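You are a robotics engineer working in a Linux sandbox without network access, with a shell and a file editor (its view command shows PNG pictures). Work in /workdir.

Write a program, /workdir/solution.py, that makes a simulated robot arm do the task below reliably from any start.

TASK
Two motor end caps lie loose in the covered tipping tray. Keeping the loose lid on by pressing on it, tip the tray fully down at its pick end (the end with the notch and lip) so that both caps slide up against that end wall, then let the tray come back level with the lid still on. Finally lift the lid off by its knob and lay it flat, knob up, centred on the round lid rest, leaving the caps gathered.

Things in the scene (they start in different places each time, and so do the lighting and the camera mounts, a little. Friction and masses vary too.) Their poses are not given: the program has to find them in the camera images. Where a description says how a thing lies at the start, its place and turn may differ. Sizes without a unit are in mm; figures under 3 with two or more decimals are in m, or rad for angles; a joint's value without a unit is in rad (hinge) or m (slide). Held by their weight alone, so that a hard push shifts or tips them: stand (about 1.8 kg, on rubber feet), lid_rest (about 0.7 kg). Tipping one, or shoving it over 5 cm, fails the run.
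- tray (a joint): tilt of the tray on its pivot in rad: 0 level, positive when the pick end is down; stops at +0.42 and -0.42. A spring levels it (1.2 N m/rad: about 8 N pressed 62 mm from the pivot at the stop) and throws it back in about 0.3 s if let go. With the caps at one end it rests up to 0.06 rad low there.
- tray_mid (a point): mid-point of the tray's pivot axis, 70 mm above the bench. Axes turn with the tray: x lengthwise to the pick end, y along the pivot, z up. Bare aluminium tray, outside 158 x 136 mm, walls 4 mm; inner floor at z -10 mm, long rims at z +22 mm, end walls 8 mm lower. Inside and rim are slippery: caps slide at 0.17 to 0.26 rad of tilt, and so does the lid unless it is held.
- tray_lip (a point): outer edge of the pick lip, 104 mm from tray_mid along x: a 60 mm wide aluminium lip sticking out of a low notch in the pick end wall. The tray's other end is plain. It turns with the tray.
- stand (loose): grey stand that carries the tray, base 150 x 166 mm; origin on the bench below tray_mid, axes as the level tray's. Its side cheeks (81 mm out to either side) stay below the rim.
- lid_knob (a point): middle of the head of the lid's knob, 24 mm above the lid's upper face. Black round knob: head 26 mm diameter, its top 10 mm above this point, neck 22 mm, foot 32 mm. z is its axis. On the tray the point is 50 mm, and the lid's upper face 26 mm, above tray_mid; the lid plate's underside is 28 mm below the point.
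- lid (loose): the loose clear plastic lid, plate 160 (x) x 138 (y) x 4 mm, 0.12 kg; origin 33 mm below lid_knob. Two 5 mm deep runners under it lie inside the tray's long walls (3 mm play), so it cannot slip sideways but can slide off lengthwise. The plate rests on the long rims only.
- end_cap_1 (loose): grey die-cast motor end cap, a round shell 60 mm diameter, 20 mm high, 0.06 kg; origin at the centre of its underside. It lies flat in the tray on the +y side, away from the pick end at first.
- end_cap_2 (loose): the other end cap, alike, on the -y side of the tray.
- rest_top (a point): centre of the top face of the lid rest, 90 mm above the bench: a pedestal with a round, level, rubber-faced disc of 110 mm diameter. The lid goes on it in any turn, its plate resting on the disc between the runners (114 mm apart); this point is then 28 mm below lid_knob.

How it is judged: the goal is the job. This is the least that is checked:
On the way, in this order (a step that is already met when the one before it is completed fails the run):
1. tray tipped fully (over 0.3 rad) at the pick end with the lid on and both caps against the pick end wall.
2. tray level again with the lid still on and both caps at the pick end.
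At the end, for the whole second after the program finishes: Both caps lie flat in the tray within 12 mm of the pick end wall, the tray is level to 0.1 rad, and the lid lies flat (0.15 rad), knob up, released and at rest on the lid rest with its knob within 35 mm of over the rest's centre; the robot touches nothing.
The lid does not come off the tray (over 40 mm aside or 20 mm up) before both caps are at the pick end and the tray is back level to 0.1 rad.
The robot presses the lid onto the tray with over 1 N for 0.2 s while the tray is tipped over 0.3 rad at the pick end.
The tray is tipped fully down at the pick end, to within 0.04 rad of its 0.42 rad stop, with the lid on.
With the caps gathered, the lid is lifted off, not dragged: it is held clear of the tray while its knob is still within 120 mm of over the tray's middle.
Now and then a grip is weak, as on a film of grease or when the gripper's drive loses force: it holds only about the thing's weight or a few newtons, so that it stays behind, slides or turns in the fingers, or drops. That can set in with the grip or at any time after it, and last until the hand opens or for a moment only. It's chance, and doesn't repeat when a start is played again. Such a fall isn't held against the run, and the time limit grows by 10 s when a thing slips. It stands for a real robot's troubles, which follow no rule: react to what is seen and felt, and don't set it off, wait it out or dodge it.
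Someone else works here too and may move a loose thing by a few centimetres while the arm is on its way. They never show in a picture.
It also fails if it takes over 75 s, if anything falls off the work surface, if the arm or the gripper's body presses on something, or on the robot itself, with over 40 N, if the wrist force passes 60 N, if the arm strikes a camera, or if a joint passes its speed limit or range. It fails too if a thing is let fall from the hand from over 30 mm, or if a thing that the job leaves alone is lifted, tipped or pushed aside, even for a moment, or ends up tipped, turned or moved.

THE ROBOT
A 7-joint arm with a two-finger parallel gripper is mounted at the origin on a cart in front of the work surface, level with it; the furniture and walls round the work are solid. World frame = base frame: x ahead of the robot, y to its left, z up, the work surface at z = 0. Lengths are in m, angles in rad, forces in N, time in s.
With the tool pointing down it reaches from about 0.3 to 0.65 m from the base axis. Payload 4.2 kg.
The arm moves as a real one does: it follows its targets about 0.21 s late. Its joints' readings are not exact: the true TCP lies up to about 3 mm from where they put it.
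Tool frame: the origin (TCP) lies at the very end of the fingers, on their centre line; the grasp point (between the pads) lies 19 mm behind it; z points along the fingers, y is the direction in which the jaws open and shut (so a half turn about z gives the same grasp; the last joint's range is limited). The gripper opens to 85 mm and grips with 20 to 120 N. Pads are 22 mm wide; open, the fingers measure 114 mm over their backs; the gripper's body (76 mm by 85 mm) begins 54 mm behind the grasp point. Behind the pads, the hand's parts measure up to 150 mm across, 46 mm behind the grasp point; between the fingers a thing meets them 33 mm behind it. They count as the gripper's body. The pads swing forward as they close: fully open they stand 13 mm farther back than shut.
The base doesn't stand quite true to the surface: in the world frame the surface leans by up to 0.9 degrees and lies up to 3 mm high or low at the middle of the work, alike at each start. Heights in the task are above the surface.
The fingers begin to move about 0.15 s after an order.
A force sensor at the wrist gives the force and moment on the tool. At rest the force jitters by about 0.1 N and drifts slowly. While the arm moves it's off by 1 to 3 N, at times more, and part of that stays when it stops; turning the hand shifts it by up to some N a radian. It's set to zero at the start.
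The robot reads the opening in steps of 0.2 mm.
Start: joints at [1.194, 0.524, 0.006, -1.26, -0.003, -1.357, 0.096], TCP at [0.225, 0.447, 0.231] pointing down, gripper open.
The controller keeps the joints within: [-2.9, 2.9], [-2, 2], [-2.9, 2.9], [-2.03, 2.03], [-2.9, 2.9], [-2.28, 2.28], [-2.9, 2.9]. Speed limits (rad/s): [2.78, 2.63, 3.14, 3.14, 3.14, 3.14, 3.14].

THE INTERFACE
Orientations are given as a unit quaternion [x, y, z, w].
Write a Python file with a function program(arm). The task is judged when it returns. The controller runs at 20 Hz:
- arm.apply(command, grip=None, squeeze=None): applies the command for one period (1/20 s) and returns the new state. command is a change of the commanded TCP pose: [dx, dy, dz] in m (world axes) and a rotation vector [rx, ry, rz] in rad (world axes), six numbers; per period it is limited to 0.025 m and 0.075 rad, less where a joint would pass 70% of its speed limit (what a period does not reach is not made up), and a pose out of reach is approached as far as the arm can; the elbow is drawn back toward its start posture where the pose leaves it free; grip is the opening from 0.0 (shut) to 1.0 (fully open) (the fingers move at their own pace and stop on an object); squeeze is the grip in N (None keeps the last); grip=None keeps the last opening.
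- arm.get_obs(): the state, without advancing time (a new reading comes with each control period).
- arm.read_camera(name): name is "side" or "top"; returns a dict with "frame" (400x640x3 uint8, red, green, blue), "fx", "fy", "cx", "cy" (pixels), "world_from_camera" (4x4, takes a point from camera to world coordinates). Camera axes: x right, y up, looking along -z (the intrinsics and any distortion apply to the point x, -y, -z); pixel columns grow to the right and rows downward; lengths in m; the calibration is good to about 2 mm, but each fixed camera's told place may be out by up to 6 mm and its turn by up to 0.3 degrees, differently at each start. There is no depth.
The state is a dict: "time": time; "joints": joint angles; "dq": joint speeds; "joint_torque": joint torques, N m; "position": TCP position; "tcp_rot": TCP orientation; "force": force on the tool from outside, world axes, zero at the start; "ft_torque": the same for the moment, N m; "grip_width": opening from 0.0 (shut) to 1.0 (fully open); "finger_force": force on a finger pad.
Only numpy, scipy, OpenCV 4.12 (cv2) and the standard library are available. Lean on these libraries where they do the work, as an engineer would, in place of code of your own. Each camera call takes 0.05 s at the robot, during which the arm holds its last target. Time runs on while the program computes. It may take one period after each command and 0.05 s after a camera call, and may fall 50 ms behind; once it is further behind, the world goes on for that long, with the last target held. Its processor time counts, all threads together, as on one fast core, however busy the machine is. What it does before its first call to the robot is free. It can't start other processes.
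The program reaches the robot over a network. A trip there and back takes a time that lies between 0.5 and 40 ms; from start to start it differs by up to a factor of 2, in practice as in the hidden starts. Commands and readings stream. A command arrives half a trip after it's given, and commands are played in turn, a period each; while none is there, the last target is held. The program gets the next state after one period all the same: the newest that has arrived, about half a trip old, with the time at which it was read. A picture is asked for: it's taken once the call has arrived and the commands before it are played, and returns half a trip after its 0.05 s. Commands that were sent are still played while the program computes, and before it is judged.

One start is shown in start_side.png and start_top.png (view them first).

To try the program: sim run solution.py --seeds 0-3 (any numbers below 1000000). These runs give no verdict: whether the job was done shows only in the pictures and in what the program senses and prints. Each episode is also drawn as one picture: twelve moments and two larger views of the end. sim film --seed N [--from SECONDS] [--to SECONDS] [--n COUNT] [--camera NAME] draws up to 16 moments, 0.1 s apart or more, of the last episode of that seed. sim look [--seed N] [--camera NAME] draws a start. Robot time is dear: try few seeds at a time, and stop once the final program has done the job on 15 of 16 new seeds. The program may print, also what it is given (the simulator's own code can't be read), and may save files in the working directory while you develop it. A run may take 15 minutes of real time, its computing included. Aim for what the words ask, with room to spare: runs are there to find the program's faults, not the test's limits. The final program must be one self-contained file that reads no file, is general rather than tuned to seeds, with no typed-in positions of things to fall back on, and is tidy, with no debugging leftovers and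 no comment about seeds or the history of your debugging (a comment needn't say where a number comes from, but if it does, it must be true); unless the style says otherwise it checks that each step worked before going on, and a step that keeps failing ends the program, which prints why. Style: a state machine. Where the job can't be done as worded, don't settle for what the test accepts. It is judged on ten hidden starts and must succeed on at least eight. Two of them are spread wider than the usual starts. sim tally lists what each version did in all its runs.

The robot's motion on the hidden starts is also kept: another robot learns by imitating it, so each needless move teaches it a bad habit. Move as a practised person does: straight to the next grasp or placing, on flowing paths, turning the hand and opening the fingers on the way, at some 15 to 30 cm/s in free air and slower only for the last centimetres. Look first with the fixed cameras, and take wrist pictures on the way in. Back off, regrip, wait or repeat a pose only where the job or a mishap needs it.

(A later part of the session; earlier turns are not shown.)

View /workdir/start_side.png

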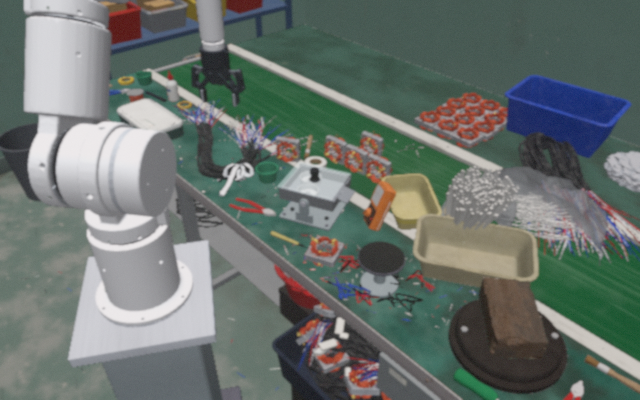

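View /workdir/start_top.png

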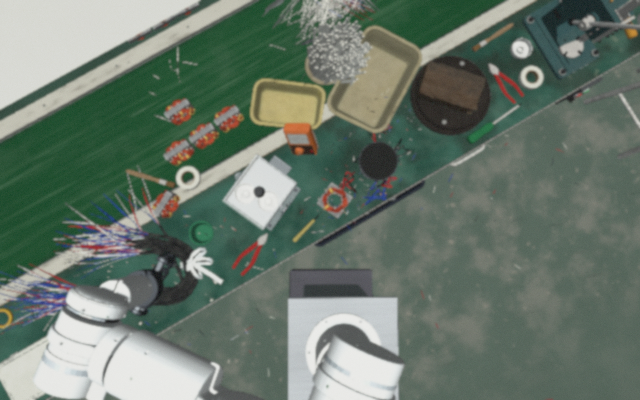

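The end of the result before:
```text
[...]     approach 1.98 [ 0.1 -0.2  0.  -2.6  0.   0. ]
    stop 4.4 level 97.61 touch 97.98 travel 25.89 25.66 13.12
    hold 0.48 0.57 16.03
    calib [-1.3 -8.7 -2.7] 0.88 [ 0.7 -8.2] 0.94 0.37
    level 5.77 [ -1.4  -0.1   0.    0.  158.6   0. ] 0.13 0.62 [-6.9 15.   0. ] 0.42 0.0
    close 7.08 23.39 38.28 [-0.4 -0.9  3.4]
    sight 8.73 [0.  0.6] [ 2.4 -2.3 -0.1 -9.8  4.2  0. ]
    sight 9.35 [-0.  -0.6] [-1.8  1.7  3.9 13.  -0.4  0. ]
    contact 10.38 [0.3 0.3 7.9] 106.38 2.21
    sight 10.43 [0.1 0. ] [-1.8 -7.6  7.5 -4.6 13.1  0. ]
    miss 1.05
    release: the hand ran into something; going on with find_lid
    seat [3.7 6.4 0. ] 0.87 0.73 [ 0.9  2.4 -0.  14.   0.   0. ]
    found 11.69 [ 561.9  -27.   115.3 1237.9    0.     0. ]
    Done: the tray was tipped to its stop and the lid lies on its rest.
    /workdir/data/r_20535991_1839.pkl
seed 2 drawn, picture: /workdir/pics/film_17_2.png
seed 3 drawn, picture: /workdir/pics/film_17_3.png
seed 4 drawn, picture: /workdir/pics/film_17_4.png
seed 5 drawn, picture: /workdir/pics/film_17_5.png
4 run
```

```bash
cd /workdir; cat > dev/log.py <<'E'
import sys,pickle,numpy as np
from scipy.spatial.transform import Rotation as R
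np.set_printoptions(precision=1,suppress=True,linewidth=200)
log,pics=pickle.load(open(sys.argv[1],'rb'));c=pics[0][4]['position'].copy();a,b=float(sys.argv[2]),float(sys.argv[3])
ev=[]
for cm,g,o,tag in log:
    c=c+cm[:3];e=R.from_matrix(R.from_quat(o['tcp_rot']).as_matrix()@np.diag([1,-1,-1])).as_euler('ZYX')
    ev.append((o['time'],f"{tag[:6]} {c*1e3} {(o['position']-c)*1e3} F{o['force']} M{o['ft_torque']*100} e{e*100} {o['grip_width']*85:.1f} {o['finger_force']:.1f}"))
for p in pics: ev.append((p[2]['time']+1e-4,f"PIC {p[0]} before {p[4]['time']:.3f} {p[2]['position']*1e3}"))
for t,s in sorted(ev):
    if a<=t<=b:print(f'{t:.2f}',s)
E
python3 dev/log.py data/r_20538543_1838.pkl 3.9 5.1; echo; python3 dev/log.py data/r_20535991_1839.pkl 8.4 11.2; echo;  python3 dev/log.py data/r_20546630_1835.pkl 9.2 11
```

```text
3.94 tip [408.5 209.7  69.2] [-1.3  1.7  1.3] F[-1.  -2.6  6.5] M[-57.5  21.1  -2.3] e[57.6 -0.1  0.6] 0.0 3.6
3.99 tip [408.5 209.7  68.9] [-1.4  1.8  1.2] F[-1.  -2.8  6.7] M[-58.4  21.6  -2.1] e[57.5 -0.1  0.6] 0.0 3.6
4.04 tip [408.5 209.7  68.6] [-1.5  1.9  1.2] F[-1.2 -2.9  6.5] M[-62.2  20.8  -1.8] e[57.5 -0.1  0.7] 0.0 3.7
4.09 tip [408.5 209.7  68.3] [-1.5  1.9  1.2] F[-1.5 -2.3  6.7] M[-50.4  28.5  -1.4] e[57.5 -0.1  0.7] 0.0 3.7
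4.14 tip [408.5 209.8  68. ] [-1.5  1.8  1.2] F[-2.  -1.6  7.1] M[-35.2  43.2   0.5] e[57.5 -0.1  0.6] -0.0 3.8
4.19 tip [408.5 209.8  67.7] [-1.5  1.8  1.2] F[-2.3 -2.8 10.5] M[-51.1  40.9   0.1] e[57.6 -0.1  0.6] -0.0 5.5
4.24 tip [408.5 209.8  69.5] [-1.5  1.8 -0.8] F[-3.5 -2.5 16.5] M[-41.9  64.2  -0.9] e[57.6 -0.1  0.6] -0.0 8.5
4.29 hold [408.5 209.8  69.6] [-1.4  1.8 -1. ] F[-4.7 -2.2 20.5] M[-36.9  85.1   0.3] e[57.5 -0.1  0.6] -0.0 10.6
4.34 hold [408.5 209.8  69.7] [-1.4  1.8 -1.1] F[-5.2 -2.1 22.2] M[-35.2  94.6   1.1] e[57.5 -0.1  0.6] -0.0 11.3
4.39 hold [408.5 209.8  69.8] [-1.4  1.8 -1.3] F[-6.3 -2.4 23.4] M[-41.7 115.3  -0.1] e[57.5 -0.1  0.6] -0.0 12.1
4.44 hold [408.5 209.8  70. ] [-1.3  1.8 -1.5] F[-7.3 -2.7 24.5] M[-44.1 133.6   3.1] e[57.5 -0.1  0.6] -0.0 12.8
4.49 hold [408.5 209.8  70.2] [-1.3  1.8 -1.7] F[-8.3 -2.9 25.7] M[-50.5 148.5   1.4] e[57.5 -0.1  0.6] -0.0 13.5
4.54 hold [408.5 209.8  70.4] [-1.3  1.8 -1.9] F[-9.3 -3.2 26.9] M[-54.5 170.4   2.4] e[57.5 -0.1  0.6] -0.0 14.3
4.61 PIC side before 4.542 [407.3 211.6  68.4]
4.66 level [408.5 209.8  70.6] [-1.2  1.8 -2.2] F[-11.3  -3.8  29.8] M[-67.2 215.1   1.8] e[57.5 -0.   0.6] -0.0 16.1
4.71 level [408.6 209.8  71.1] [-1.2  1.8 -2.7] F[-12.3  -4.   30.8] M[-68.9 227.1   2.6] e[57.5 -0.   0.6] -0.0 16.7
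4.76 level [408.6 209.8  71.9] [-1.3  1.7 -3.5] F[-12.9  -4.1  31.8] M[-72.1 242.4   2.2] e[57.5 -0.   0.6] -0.0 17.2
4.81 level [408.7 209.9  72.9] [-1.4  1.7 -4.6] F[-13.8  -4.4  32.5] M[-74.2 255.8   3.8] e[57.5 -0.   0.6] -0.0 17.7
4.86 back_o [407.4 211.6  68.3] [ 0. -0. -0.] F[-14.6  -4.4  33.5] M[-74.7 270.4   2.9] e[57.5 -0.   0.6] -0.0 18.3
4.91 back_o [407.4 211.6  68.9] [ 0.   0.  -0.6] F[-15.4  -4.8  34.2] M[-82.7 288.2   2. ] e[57.5 -0.   0.5] -0.0 18.9
4.96 back_o [407.4 211.6  70.4] [-0.   0.  -2.2] F[-14.1  -5.1  36.3] M[-90.9 259.5   0.9] e[57.5  0.   0.5] -0.0 19.6
5.01 back_o [407.4 211.6  72.6] [-0.2 -0.  -4.5] F[-9.1 -2.5 39.7] M[-41.6 159.5   2.7] e[57.4  0.   0.5] -0.0 20.1
5.06 back_o [407.4 211.6  75.4] [-0.2 -0.  -7.3] F[-8.8 -3.  40.6] M[-47.5 153.2   2.1] e[57.4  0.1  0.5] -0.0 20.5

8.43 carry [541.8  26.3 159.3] [-11.3  58.9   6.9] F[ 1.1 -0.5 -1.6] M[-4.7 -0.4  0.1] e[141.6  -2.3  -0.8] 23.4 38.7
8.48 carry [544.9  14.8 158.1] [-11.1  58.2   7.9] F[ 0.4 -0.2 -0.9] M[-5.8 -1.3  1.3] e[138.4  -2.1  -0.8] 23.4 38.7
8.53 carry [548.5   1.8 154.2] [-11.3  59.2  11.6] F[ 0.2  0.3 -1.7] M[-5.2 -0.9  0.4] e[135.3  -1.9  -0.8] 23.4 38.7
8.58 carry [552.  -11.1 148.7] [-11.5  60.5  16.9] F[ 1.3  1.2 -0.7] M[-6.9 -1.3  0.4] e[132.5  -1.8  -0.8] 23.4 38.7
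8.63 carry [555.1 -22.4 142.8] [-11.   60.4  22.1] F[ 0.3  1.6 -0.9] M[-1.1 -0.3  0.9] e[130.1  -1.7  -0.9] 23.4 38.7
8.68 carry [557.3 -30.3 137.6] [-9.5 56.8 25.7] F[ 1.4 -0.5 -1.9] M[-3.7 -5.   3.1] e[128.   -1.7  -1. ] 23.4 38.7
8.73 carry [558.1 -33.3 134.3] [-7.4 47.7 26.1] F[ 3.  -0.2 -1.1] M[-1.8 -5.6  0.1] e[125.8  -1.6  -0.9] 23.4 38.7
8.80 PIC side before 8.733 [552.6  -1.8 154.8]
8.85 place [558.6 -35.5 130.9] [-5.4 23.  19.1] F[-0.  -1.4 -1.4] M[-14.7   5.1   0.8] e[122.5  -1.    0. ] 23.4 38.7
8.90 place [558.6 -36.3 127.5] [-4.2 15.5 18. ] F[ 0.8 -0.9 -1.3] M[-11.1  -3.8   0.2] e[121.6  -0.9   0.1] 23.4 38.7
8.95 place [558.3 -35.9 124.3] [-2.6  9.1 17.4] F[ 0.4 -0.7 -1. ] M[-13.4  -3.6   0.1] e[121.2  -0.6   0. ] 23.4 38.7
9.00 place [557.7 -34.8 121.2] [-0.7  4.7 17. ] F[-0.4 -1.3 -1.2] M[-9.9  1.5 -0.3] e[121.2  -0.5  -0. ] 23.4 38.7
9.05 place [557.1 -33.4 118.5] [ 1.9  1.9 16.8] F[-0.1 -0.5 -1. ] M[-5.   1.2  0.1] e[121.4  -0.6  -0.3] 23.4 38.7
9.10 place [556.4 -31.9 116.2] [ 4.5 -0.1 16.4] F[-0.  -0.4 -0.7] M[-5.5 -7.6 -1. ] e[121.6  -0.8  -0.6] 23.4 38.7
9.15 place [555.9 -30.8 114.5] [ 5.3 -1.2 14.9] F[ 0.9 -0.3  0. ] M[-2.1 -5.7 -0.6] e[121.8  -0.8  -0.7] 23.4 38.7
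9.20 place [555.8 -30.3 113.4] [ 4.3 -1.3 12.3] F[ 0.4 -0.4 -1.3] M[-1.2 -4.3  0.2] e[122.   -0.7  -0.5] 23.4 38.7
9.25 place [555.8 -30.3 112.8] [ 2.9 -0.9  9.5] F[ 0.  -0.3 -1.1] M[-2.2 -0.2  0.3] e[122.1  -0.7  -0.3] 23.4 38.7
9.30 place [555.8 -30.3 112.2] [ 1.8 -0.6  7.3] F[-0.  -0.4 -1.2] M[-4.5  2.2  2.3] e[122.2  -0.6  -0.1] 23.4 38.7
9.35 place [555.8 -30.3 111.6] [ 1.2 -0.3  5.9] F[ 0.7  0.1 -1. ] M[-6.4  1.5  1.5] e[122.3  -0.6  -0.1] 23.4 38.7
9.43 PIC side before 9.350 [556.6 -30.1 115.5]
9.47 place [556.6 -31.5 111.2] [-0.1  1.9  3.3] F[-0.  -0.4 -1.3] M[-3.8 -1.7  0.5] e[122.6  -0.6  -0.1] 23.4 38.7
9.53 place [557.1 -32.1 110.8] [-0.6  2.8  3. ] F[ 0.2 -0.5 -1.5] M[-5.1 -1.2  2.2] e[122.7  -0.6  -0.1] 23.4 38.7
9.57 place [557.3 -32.4 110.4] [-0.8  3.3  2.8] F[-0.  -0.2 -1.3] M[-4.2  1.7  2.8] e[122.8  -0.6  -0.1] 23.4 38.7
9.62 place [557.4 -32.5 110. ] [-0.7  3.3  2.8] F[ 0.5  0.1 -0.9] M[-0.9 -0.6 -0.3] e[122.9  -0.6  -0.1] 23.4 38.7
9.68 place [557.4 -32.6 109.6] [-0.7  2.8  2.5] F[ 0.6 -0.  -0.9] M[-0.3 -1.7 -0.8] e[122.9  -0.6  -0. ] 23.4 38.7
9.72 place [557.5 -32.6 109.2] [-0.6  2.1  2.3] F[ 1.   0.1 -1.3] M[-3.2 -0.9  0.3] e[122.7  -0.5   0. ] 23.4 38.7
9.78 place [557.5 -32.6 108.8] [-0.4  1.4  2.1] F[ 0.6 -0.6 -1.2] M[-3.7 -0.4 -0.6] e[122.6  -0.5   0. ] 23.4 38.7
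9.82 place [557.5 -32.6 108.4] [-0.2  0.8  2. ] F[ 0.1 -0.1 -1.3] M[-3.4 -2.  -1.4] e[122.5  -0.5   0. ] 23.4 38.7
9.88 place [557.5 -32.7 108. ] [0.2 0.4 2.1] F[ 0.1 -0.1 -1.3] M[-2.9 -0.2  0.7] e[122.5  -0.6  -0. ] 23.4 38.7
9.93 place [557.5 -32.7 107.6] [0.5 0.2 2.3] F[ 0.6 -0.  -1.1] M[-3.6 -4.1  0.5] e[122.4  -0.6  -0.1] 23.4 38.7
9.97 place [557.5 -32.7 107.2] [0.5 0.2 2.3] F[ 0.4 -0.1 -1.2] M[-3.7 -2.9  0.6] e[122.4  -0.6  -0.1] 23.4 38.7
10.03 place [557.5 -32.7 106.8] [0.3 0.2 2.2] F[ 0.2 -0.3 -1.3] M[-3.8 -4.3  2.9] e[122.4  -0.6  -0. ] 23.4 38.7
10.07 place [557.5 -32.7 106.4] [0.2 0.3 2.2] F[ 0.4 -0.4 -1.4] M[-3.8 -3.  -0.1] e[122.4  -0.5   0. ] 23.4 38.7
10.12 place [557.5 -32.7 106. ] [0.2 0.3 2.2] F[ 0.6 -0.1 -1.5] M[-2.4 -4.3  1.2] e[122.4  -0.5   0. ] 23.4 38.7
10.18 place [557.5 -32.7 105.6] [0.2 0.3 2.2] F[ 0.5 -0.2 -1.4] M[-3.1 -3.7  1.8] e[122.4  -0.6  -0. ] 23.4 38.7
10.22 place [557.5 -32.7 105.2] [0.2 0.3 2.3] F[ 0.6 -0.2 -1.7] M[-3.  -2.6  1.7] e[122.4  -0.6  -0. ] 23.4 38.7
10.28 place [557.5 -32.7 104.8] [0.2 0.3 2.3] F[ 0.5 -0.4 -1.8] M[-4.  -5.1  0.3] e[122.4  -0.6  -0. ] 23.4 38.7
10.32 place [557.5 -32.7 104.4] [0.3 0.3 2.3] F[ 0.5  0.1 -0.1] M[-2.8 -8.1  2.1] e[122.4  -0.6  -0. ] 23.4 38.8
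10.38 place [557.5 -32.7 104. ] [0.3 0.3 2.4] F[-0.3  0.2  2.2] M[ 3.7 -7.   4.1] e[122.4  -0.6  -0. ] 23.4 38.9
10.43 place [557.5 -32.7 107. ] [ 0.3  0.2 -0.8] F[-2.4  1.9 13.6] M[37.3 29.1  3.8] e[122.4  -0.6  -0. ] 23.4 39.7
10.49 PIC side before 10.425 [557.9 -32.4 106. ]
10.54 releas [557.5 -32.7 107. ] [ 0.5  0.2 -1. ] F[-8.   4.  31.2] M[ 90.5 127.4  10.3] e[122.4  -0.5  -0. ] 23.4 40.9
10.59 releas [557.5 -32.7 107. ] [ 0.6  0.1 -1.1] F[-7.9  3.9 33.6] M[ 94.9 122.9   9.2] e[122.4  -0.5  -0.1] 23.4 41.0
10.64 releas [557.5 -32.7 107. ] [ 0.7  0.1 -1.1] F[-9.7  4.4 37.4] M[105.3 157.6  11.5] e[122.4  -0.5  -0.1] 23.4 41.4
10.69 back_o [558.2 -32.5 105.9] [-0.  -0.  -0.3] F[-0.7 -0.3 -1.3] M[-3.1  5.5 -0.4] e[122.4  -0.5  -0. ] 26.9 0.0
10.74 back_o [558.2 -32.5 106.4] [-0.1  0.1 -1. ] F[ 0.3 -0.2 -0.1] M[-2.4 -0.9  1.4] e[122.4  -0.5   0. ] 34.1 0.0
10.79 back_o [558.1 -32.6 107.9] [-0.1  0.2 -2.7] F[ 0.4 -0.2  0.3] M[-1.9 -1.7  3.4] e[122.4  -0.5   0.1] 41.6 0.0
10.84 back_o [558.1 -32.6 110.2] [ 0.   0.2 -4.9] F[ 0.3 -0.1  0.4] M[-3.  -0.  -2.1] e[122.4  -0.5   0.1] 48.8 0.0
10.89 back_o [558.1 -32.6 112.8] [ 0.1  0.2 -7.7] F[ 0.2 -0.3  0.4] M[-3.6  0.4  0.9] e[122.4  -0.5   0.1] 54.5 0.0
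10.94 back_o [558.1 -32.6 115.8] [  0.3   0.2 -10.7] F[ 0.3 -0.3  0.3] M[-2.1  0.6  2.6] e[122.4  -0.5   0.1] 55.0 0.0
10.99 back_o [558.1 -32.6 118.7] [ -0.1   0.2 -13.6] F[ 0.8 -0.2  0.1] M[-1.1 -6.4  1.3] e[122.4  -0.5   0.2] 55.0 0.0
11.04 back_o [558.1 -32.6 121.4] [ -2.    0.2 -15.7] F[ 0.3 -0.1  0.5] M[-2.2 -1.6  0.9] e[122.4  -0.3   0.7] 55.0 0.0
11.09 back_o [558.1 -32.6 123.6] [ -3.3   0.2 -16.2] F[ 0.3  0.2 -0.5] M[ 0.3 -1.2  3. ] e[122.4  -0.2   1. ] 55.0 0.0
11.14 back_o [558.1 -32.6 125.1] [ -2.9   0.2 -14.4] F[ 0.9  0.5 -0.4] M[-2.5 -0.4  1.2] e[122.4  -0.2   0.9] 55.0 0.0
11.19 back_o [558.1 -32.6 125.6] [ -1.8   0.2 -10.9] F[ 0.6 -0.3 -0.1] M[-4.1 -5.6  3.3] e[122.4  -0.3   0.6] 55.0 0.0

9.22 carry [ 542.6 -141.7  152.8] [-14.4  58.6  12.1] F[ 1.1 -0.4 -3.4] M[-2.7  3.4  0.1] e[124.3  -1.4  -1.1] 24.1 39.5
9.28 carry [ 547.1 -154.8  147.3] [-14.9  60.2  17.7] F[ 0.3 -0.8 -2. ] M[-5.4  2.7 -1.1] e[122.2  -1.2  -1.2] 24.1 39.5
9.32 carry [ 551.  -166.3  141.2] [-14.6  60.6  23.4] F[ 0.8  0.3 -0.8] M[-0.7  2.5 -0.6] e[120.4  -1.2  -1.3] 24.1 39.5
9.38 carry [ 553.8 -174.5  135.8] [-12.7  57.4  27.7] F[ 0.3 -0.   0.1] M[0.2 1.8 1.9] e[118.9  -1.1  -1.4] 24.1 39.5
9.43 carry [ 554.9 -177.6  132.4] [-9.1 48.7 28.7] F[0.7 0.8 0.5] M[-0.1 -0.9  0.9] e[117.5  -1.1  -1.6] 24.1 39.5
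9.51 PIC side before 9.425 [ 552.3 -148.3  153.9]
9.56 place [ 557.8 -179.1  128.9] [-3.5 21.2 19.5] F[ 1.6 -1.9 -1.3] M[-10.7  -5.2  -0.7] e[115.3  -0.9  -1.4] 24.1 39.5
9.61 place [ 562.9 -178.2  125.4] [-8.  13.2 18. ] F[ 0.5 -2.3 -2. ] M[-9.2 -0.1 -1.6] e[114.9  -0.7  -1. ] 24.1 39.5
9.66 place [ 567.8 -176.5  122.4] [-12.5   6.6  17.2] F[ 0.5 -1.5 -1.6] M[-8.3  5.8  0.2] e[114.6  -0.5  -0.7] 24.1 39.5
9.71 place [ 569.9 -175.6  120.3] [-13.2   2.6  16.5] F[ 0.3 -1.8 -1.4] M[-5.7  7.3  0.5] e[114.6  -0.3  -0.6] 24.1 39.5
9.76 place [ 571.4 -175.   117.9] [-11.5   0.4  16.7] F[-0.7 -1.2 -1.4] M[-6.4  4.7 -0.8] e[114.7  -0.1  -0.7] 24.1 39.5
9.81 place [ 571.8 -174.8  115.1] [-7.9  0.1 16.9] F[ 0.2 -1.2 -1.4] M[-3.8 -1.9 -0.3] e[114.4   0.1  -0.7] 24.1 39.5
9.86 place [ 571.5 -174.9  112.2] [-4.1  1.  16.1] F[ 0.9 -0.2 -1.3] M[ 0.  -2.8 -1.4] e[114.3   0.3  -0.7] 24.1 39.5
9.91 place [ 570.9 -175.2  109.6] [-1.5  2.2 14.5] F[ 0.9 -1.1 -1.3] M[ 0.6 -5.7 -0.7] e[114.2   0.4  -0.4] 24.1 39.5
9.96 place [ 570.2 -175.5  107.5] [-0.7  3.4 12.2] F[ 0.6 -1.1 -1.2] M[-0.7 -6.2 -0.6] e[114.2   0.6   0.2] 24.1 39.5
10.01 place [ 569.9 -175.6  106.3] [-1.1  4.2  9.9] F[-0.5  0.5 -0.9] M[ 1.2 -3.1  0.5] e[114.2   0.8   0.7] 24.1 39.5
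10.06 place [ 569.9 -175.6  105.7] [-0.2  3.7  8.5] F[-0.2  0.1 -0.7] M[4.2 0.3 1.1] e[114.1   0.8   0.7] 24.1 39.5
10.11 place [ 569.9 -175.6  105.1] [1.6 2.5 7.7] F[ 1.  -0.8 -1.3] M[-2.1 -9.1  0. ] e[113.9   0.8   0.1] 24.1 39.5
10.16 place [ 569.9 -175.6  104.5] [1.7 1.5 6.8] F[ 0.3 -0.2 -1. ] M[-1.6 -3.9  0.4] e[113.8   0.8  -0. ] 24.1 39.5
10.23 PIC side before 10.158 [ 570.6 -174.9  108.8]
10.28 place [ 571.4 -176.9  104.1] [-1.   1.6  3.5] F[ 1.6 -1.3 -1.8] M[-20.3 -27.9  -3.3] e[113.6   0.9   0. ] 24.1 39.6
10.33 place [ 572.2 -177.5  103.7] [-1.8  2.1  3. ] F[-0.4  1.5  9.1] M[26.2 -8.2  2.8] e[113.5   0.8   0. ] 24.1 41.0
10.38 place [ 572.2 -177.5  107.3] [-1.8  2.  -0.8] F[-4.4  6.5 28. ] M[116.4  59.3   3.9] e[113.6   0.8   0. ] 24.1 42.1
10.46 PIC side before 10.383 [ 570.7 -175.9  106.4]
10.51 releas [ 572.2 -177.5  107.3] [-1.1  1.3 -0.9] F[-9.7  9.  49.9] M[177.  156.5   0.9] e[113.6   0.9  -0. ] 24.1 43.9
10.56 back_o [ 571.1 -176.2  106.4] [ 0.7 -0.6  0.2] F[-5.9  4.6 29.7] M[93.9 93.9 -2.9] e[113.6   0.9  -0.2] 24.1 42.2
10.61 back_o [ 571.1 -176.2  106.9] [ 1.1 -0.9 -0.3] F[-4.9  4.3 26.5] M[90.5 77.1 -1.9] e[113.6   0.9  -0.2] 24.1 42.0
10.66 back_o [ 571.1 -176.3  108.1] [ 1.1 -0.9 -1.9] F[-0.1 -0.  -1. ] M[ 0.5  3.9 -0.2] e[113.5   0.8  -0.2] 26.6 0.0
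10.71 back_o [ 571.2 -176.3  110.1] [ 1.2 -0.7 -3.9] F[ 0.3  0.3 -0.5] M[-0.5  2.9 -1.4] e[113.5   0.8  -0.2] 33.6 0.0
10.76 back_o [ 571.3 -176.4  112.4] [ 1.3 -0.5 -6.4] F[ 0.2  0.  -0.4] M[-0.4  1.2  1.3] e[113.5   0.8  -0.2] 41.1 0.0
10.81 back_o [ 571.4 -176.5  115.1] [ 1.5 -0.2 -9.2] F[ 0.2 -0.1  0. ] M[ 0.2  0.7 -1.9] e[113.5   0.8  -0.2] 48.5 0.0
10.86 back_o [ 571.5 -176.5  117.8] [  1.2   0.1 -12. ] F[ 0.3 -0.5  0. ] M[-1.3 -3.8 -1.1] e[113.5   0.8  -0.1] 54.5 0.0
10.91 back_o [ 571.5 -176.6  120.5] [ -0.2   0.6 -14.1] F[ 0.2 -0.6 -0.1] M[ 1.4 -0.2 -0.1] e[113.6   0.9   0.3] 55.0 0.0
10.96 back_o [ 571.6 -176.7  122.9] [ -1.5   1.  -15.1] F[ 0.4 -0.6  0. ] M[ 0.2 -1.5 -0.2] e[113.6   1.    0.6] 55.0 0.0
```

```bash
cd /workdir; python3 - <<'E'
import pickle,numpy as np
np.set_printoptions(precision=1,suppress=True,linewidth=200)
for f,a,b in(('data/r_20538543_1838.pkl',3.9,5.5),('data/r_20535991_1839.pkl',4.2,5.6)):
  log,pics=pickle.load(open(f,'rb'));c=pics[0][4]['position'].copy()
  for cm,g,o,tag in log:
    c=c+cm[:3]
    if a<o['time']<b:print(f"{o['time']:.2f}",tag[:4],(o['position']-c)*1e3,o['force'],o['joint_torque'],o['dq']*1e3)
  print()
E
sim film --seed 5 --from 1 --to 12 --n 16
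```

```text
3.94 tip [-1.3  1.7  1.3] [-1.  -2.6  6.5] [-26.4 -22.6  10.3   1.8  -6.4   7.2   1. ] [ -7.3   5.9  14.  -13.9  -0.5  15.2  29.1]
3.99 tip [-1.4  1.8  1.2] [-1.  -2.8  6.7] [-26.4 -22.6  10.3   1.8  -6.9   7.2   0.9] [-9.4  6.6 14.1 -8.8  0.  16.6 -1.1]
4.04 tip [-1.5  1.9  1.2] [-1.2 -2.9  6.5] [-26.4 -22.6  10.3   1.8  -7.5   7.3   1. ] [-8.7  3.9 12.4 -9.9  0.6 16.7 -1.2]
4.09 tip [-1.5  1.9  1.2] [-1.5 -2.3  6.7] [-26.4 -22.6  10.3   1.8  -7.    7.3   1.1] [ -8.5   7.7  16.   -9.1 -26.   12.1   9.9]
4.14 tip [-1.5  1.8  1.2] [-2.  -1.6  7.1] [-26.9 -22.6   9.6   1.8  -6.7   7.4   0.8] [-5.4  7.8 14.6 -7.9 -9.9 12.7  2.6]
4.19 tip [-1.5  1.8  1.2] [-2.3 -2.8 10.5] [-27.  -22.4   9.7   1.7  -6.5   7.4   1. ] [ -8.5   3.4  13.6  -7.  -14.4  12.8   1.2]
4.24 tip [-1.5  1.8 -0.8] [-3.5 -2.5 16.5] [-27.1 -20.7  10.4   0.7  -6.4   7.9   1.1] [-8.7  2.7  8.2 -6.7 -9.   7.7  1.3]
4.29 hold [-1.4  1.8 -1. ] [-4.7 -2.2 20.5] [-27.1 -22.   10.7   0.4  -6.5   8.1   0.8] [-4.1 -1.4 10.  -2.9 -7.5  5.  22.5]
4.34 hold [-1.4  1.8 -1.1] [-5.2 -2.1 22.2] [-27.2 -29.8  10.6   0.5  -6.6   7.5   0.9] [-6.6 -1.8  8.1 -1.8 -9.9  1.9  2.5]
4.39 hold [-1.4  1.8 -1.3] [-6.3 -2.4 23.4] [-27.5 -35.1  10.7   0.6  -6.6   6.7   0.9] [-7.1  0.6  9.3 -0.6 -7.2 -1.3 10.2]
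4.44 hold [-1.3  1.8 -1.5] [-7.3 -2.7 24.5] [-27.8 -39.4  10.8   0.6  -6.7   6.1   0.9] [ -4.8   2.5  10.2   0.5 -10.4  -2.5   8.7]
4.49 hold [-1.3  1.8 -1.7] [-8.3 -2.9 25.7] [-27.9 -43.2  10.9   0.6  -6.7   5.5   0.9] [-4.5  1.2  6.1 -1.3 -6.9 -0.8  8.5]
4.54 hold [-1.3  1.8 -1.9] [-9.3 -3.2 26.9] [-28.  -46.9  10.9   0.5  -6.8   5.    0.9] [-5.5  0.1 10.8  1.4 -8.3 -2.   7.8]
4.66 leve [-1.2  1.8 -2.2] [-11.3  -3.8  29.8] [-27.9 -54.4  10.9   0.3  -6.8   3.8   0.9] [-5.2  1.1  4.8  0.3 -7.4 -3.   6.2]
4.71 leve [-1.2  1.8 -2.7] [-12.3  -4.   30.8] [-27.9 -56.5  11.    0.2  -6.9   3.5   0.9] [-2.1  1.4  4.8  0.3 -7.5 -2.3  5.2]
4.76 leve [-1.3  1.7 -3.5] [-12.9  -4.1  31.8] [-28.2 -59.7  11.1   0.3  -7.    3.    0.9] [-2.3 -0.1  5.5 -0.7 -6.3 -0.7  3.8]
4.81 leve [-1.4  1.7 -4.6] [-13.8  -4.4  32.5] [-28.5 -65.2  11.2   1.   -7.    2.2   0.9] [-4.9  2.7  6.2 -0.5 -7.6 -0.9  5.2]
4.86 back [ 0. -0. -0.] [-14.6  -4.4  33.5] [-28.7 -73.1  11.2   2.6  -7.1   0.8   0.9] [-4.   2.5  9.  -2.4 -9.1  1.1  7.2]
4.91 back [ 0.   0.  -0.6] [-15.4  -4.8  34.2] [-25.7 -72.1  11.3   2.2  -7.1   0.3   0.9] [ -2.2   1.7   5.6  -3.4 -10.3  -2.   13.7]
4.96 back [-0.   0.  -2.2] [-14.1  -5.1  36.3] [-19.1 -59.8  11.9   0.2  -6.7   2.4   0.9] [  0.1  -1.9   6.9 -12.7 -10.2   2.8  24.8]
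5.01 back [-0.2 -0.  -4.5] [-9.1 -2.5 39.7] [-15.7 -58.5  12.1  -0.9  -6.2   3.9   0.9] [ -0.8  -0.7   5.7  -8.7 -12.1   3.1  22.1]
5.06 back [-0.2 -0.  -7.3] [-8.8 -3.  40.6] [-13.9 -67.9  12.2  -1.6  -6.    3.7   0.9] [-2.8 -0.6  5.7 -0.7 -7.8 -1.7 22.5]
5.11 back [ -0.2  -0.  -10.2] [-9.7 -3.  41. ] [-12.8 -86.7  12.2   0.7  -6.1   1.3   0.9] [ -1.    0.2   2.4   0.5 -12.3   2.   20.4]
5.16 back [ -0.1   0.  -13. ] [-11.   -3.9  33.3] [ -12.  -100.4   11.7    5.    -6.5   -3.     0.9] [ -0.2 -16.    5.6  -4.1  -8.9  -1.   18.3]
5.21 back [ -0.3   0.  -15.1] [-2.1 -1.5 10.2] [ -11.4 -109.1   10.3   11.    -6.9   -5.3    0.9] [ -0.1 -39.3   9.2   1.3 -15.2 -49.2  19.4]
5.26 back [ -0.9  -0.1 -16.2] [ 0.3 -0.5  5.3] [ -10.9 -112.6    8.6   18.1   -7.    -6.9    0.9] [  1.3 -61.7   8.8   1.4 -17.9 -97.4  16.3]
5.31 back [ -2.   -0.7 -16.1] [-0.2  0.2  4.3] [ -10.6 -109.2    8.2   25.5   -7.1   -6.4    0.9] [  -0.5  -78.6    3.2   -1.3  -18.7 -128.8   20.2]
5.36 back [ -3.   -1.3 -14.7] [-1.1  0.6  2.6] [  -9.  -109.     8.4   33.2   -7.7   -6.8    1. ] [  -0.5  -92.4   -0.2   15.4  -35.4 -144.7   33.6]
5.41 appr [ -3.6  -1.7 -15.4] [-0.7  0.7  1.6] [  -6.1 -106.4    8.6   32.8   -7.4   -6.1    0.9] [   0.2 -103.6   -0.5   54.9  -50.8 -155.4   25.8]
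5.46 appr [ -3.8  -1.1 -20.2] [-1.3 -0.5  1.3] [  -4.1 -101.9    8.7   30.9   -7.4   -5.9    0.9] [  -1.1 -105.9    1.6   67.8  -44.9 -132.1   25.6]

4.25 tip [ 1.1 -0.9  2.1] [ 0.9 -3.5  8.1] [ 30.6 -29.5 -18.4   2.1   6.3   6.5  -0.9] [ 3.  11.7 -8.6  0.2  7.5 13.8 -6.5]
4.30 tip [ 1.1 -0.9  2.1] [ 0.5 -3.8  8.3] [ 30.6 -29.5 -18.4   2.1   6.3   6.5  -0.9] [ 4.4 12.8 -9.4  2.4  6.4 10.5 -6.8]
4.35 tip [ 1.1 -0.9  2.1] [ 1.  -3.6  8.4] [ 30.6 -29.4 -18.3   2.    6.3   6.5  -0.9] [  4.6   9.9 -12.   -2.8   5.8  14.5  -5.4]
4.40 tip [ 1.2 -0.9  2.2] [ 0.6 -3.6 13.1] [ 30.6 -28.9 -18.2   1.7   6.4   6.6  -0.9] [ 3.1 10.8 -7.1  4.1  6.1  8.6 -4.9]
4.45 tip [ 1.2 -1.  -0.8] [ 0.2 -3.4 17.9] [ 30.3 -26.7 -17.9   1.4   6.5   6.9  -0.9] [  6.2   7.2 -11.5  -0.5   2.6  10.1  -2.5]
4.50 hold [ 1.3 -1.1 -1. ] [ 0.2 -3.8 19.3] [ 30.3 -29.  -17.2   2.2   6.8   6.7  -0.9] [ 2.2  4.4 -9.5  0.1  2.6  0.  -3.8]
4.55 hold [ 1.3 -1.2 -1. ] [ 1.  -3.5 17.9] [ 30.4 -35.3 -17.    4.7   6.8   5.4  -0.9] [ 2.8  0.1 -7.6  4.5  8.4  0.8 -2.7]
4.60 hold [ 1.3 -1.2 -1.1] [ 1.8 -3.4 17.4] [ 30.5 -39.8 -17.3   6.7   6.8   4.   -0.9] [ 4.  -1.2 -8.6 -0.3  5.6 -2.3 -6.3]
4.65 hold [ 1.2 -1.2 -1.1] [ 2.4 -3.3 16.8] [ 30.7 -42.3 -17.5   8.4   6.9   2.9  -0.9] [ 1.3  0.2 -5.7  0.1  5.5  0.5 -3.4]
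4.70 hold [ 1.2 -1.2 -1.1] [ 2.8 -3.2 16.5] [ 30.8 -43.6 -17.6   9.7   6.9   2.   -0.9] [ 1.1  1.5 -6.1  0.5  6.2  0.1 -3.8]
4.75 hold [ 1.2 -1.2 -1.2] [ 3.3 -2.9 16. ] [ 30.8 -44.2 -17.6  10.8   6.9   1.4  -0.9] [ 4.3 -1.4 -7.5  1.7  7.   0.3 -6.6]
4.87 leve [ 1.1 -1.3 -1.3] [ 3.4 -3.2 14.1] [ 30.7 -44.4 -17.4  12.6   6.9   0.5  -0.9] [ 5.  -0.9 -4.3  0.9  4.  -0.7 -1.9]
4.92 leve [ 1.1 -1.4 -1.8] [ 3.7 -3.3 13.6] [ 30.8 -44.6 -17.4  13.2   7.    0.3  -0.9] [ 1.2  2.7 -8.3 -0.3  4.6 -0.5 -0.5]
4.97 leve [ 1.1 -1.5 -2.6] [ 3.7 -3.3 13.2] [ 31.  -45.7 -17.5  14.    7.   -0.1  -0.9] [ 2.1  0.4 -4.9  0.4  4.1  0.7 -5.2]
5.02 leve [ 1.1 -1.6 -3.6] [ 4.  -3.3 12.8] [ 31.3 -48.7 -17.5  15.4   7.   -0.8  -0.9] [-0.2  0.3 -6.2  3.6  2.2  1.5 -0.4]
5.07 leve [ 1.1 -1.8 -4.9] [ 4.1 -3.5 12.5] [ 31.6 -54.1 -17.4  17.5   7.1  -2.1  -0.9] [ 3.1  1.8 -0.9 -1.8  2.   0.9 -1.6]
5.12 leve [ 1.2 -2.1 -6.4] [ 4.3 -3.7 12. ] [ 31.8 -61.9 -17.2  20.4   7.1  -3.9  -0.9] [ 5.4 -0.8 -7.2 -2.8  4.7 -1.8  0.4]
5.17 leve [ 1.2 -2.4 -8. ] [ 4.6 -4.2 11.6] [ 32.2 -71.9 -17.   24.1   7.3  -6.4  -0.9] [ 5.  -0.6 -6.2 -3.2  4.1  0.4  0.7]
5.22 leve [ 1.2 -2.9 -9.9] [ 5.3 -4.2 11.2] [ 32.7 -84.1 -16.6  28.7   7.4  -8.3  -0.8] [  6.5  -0.6  -2.7  -0.6   1.9 -36.1   0.5]
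5.27 leve [  0.2  -3.7 -11.7] [ 3.8 -4.   8.2] [ 32.8 -98.  -16.9  30.5   7.   -6.9  -0.7] [  8.9  -0.6   0.5  16.8   8.9 -81.7   0. ]
5.32 leve [ -0.4  -4.4 -13.4] [ 3.9 -4.3  7.3] [  32.8 -112.5  -17.2   30.     6.9   -6.7   -0.6] [  9.8  -4.9   0.7  32.1   0.2 -73.8   0.7]
5.37 leve [ -0.6  -4.9 -14.8] [ 4.  -4.9  6.4] [  33.1 -117.   -17.2   29.9    7.    -6.7   -0.3] [ 14.5 -18.5   0.4  38.8   0.6 -80.6   2.1]
5.42 leve [ -0.6  -5.5 -15.6] [ 4.9 -5.1  5.9] [  33.9 -115.6  -17.    29.8    7.1   -7.    -0.1] [ 14.2 -35.   -0.6  42.4   0.3 -88.4  -0.3]
5.47 leve [ -0.4  -6.  -16. ] [ 3.9 -4.4  4.6] [  34.  -112.1  -16.6   30.     7.2   -6.9    0.3] [ 18.3 -48.8   0.4  47.9   3.3 -95.1  -2.3]
5.52 leve [ -0.3  -6.4 -16. ] [ 2.8 -4.1  4.6] [  33.7 -108.9  -16.    30.4    7.2   -6.7    0.8] [  23.8  -49.3    2.    49.3    0.2 -102.6    0.2]
5.57 leve [ -0.4  -6.3 -15.9] [ 3.3 -3.3  3. ] [  33.9 -115.   -14.7   32.8    7.7   -7.4    1. ] [  28.2  -56.2   -1.2   61.7    0.5 -128.8   61.4]

picture: /workdir/pics/part_0_5.png
```

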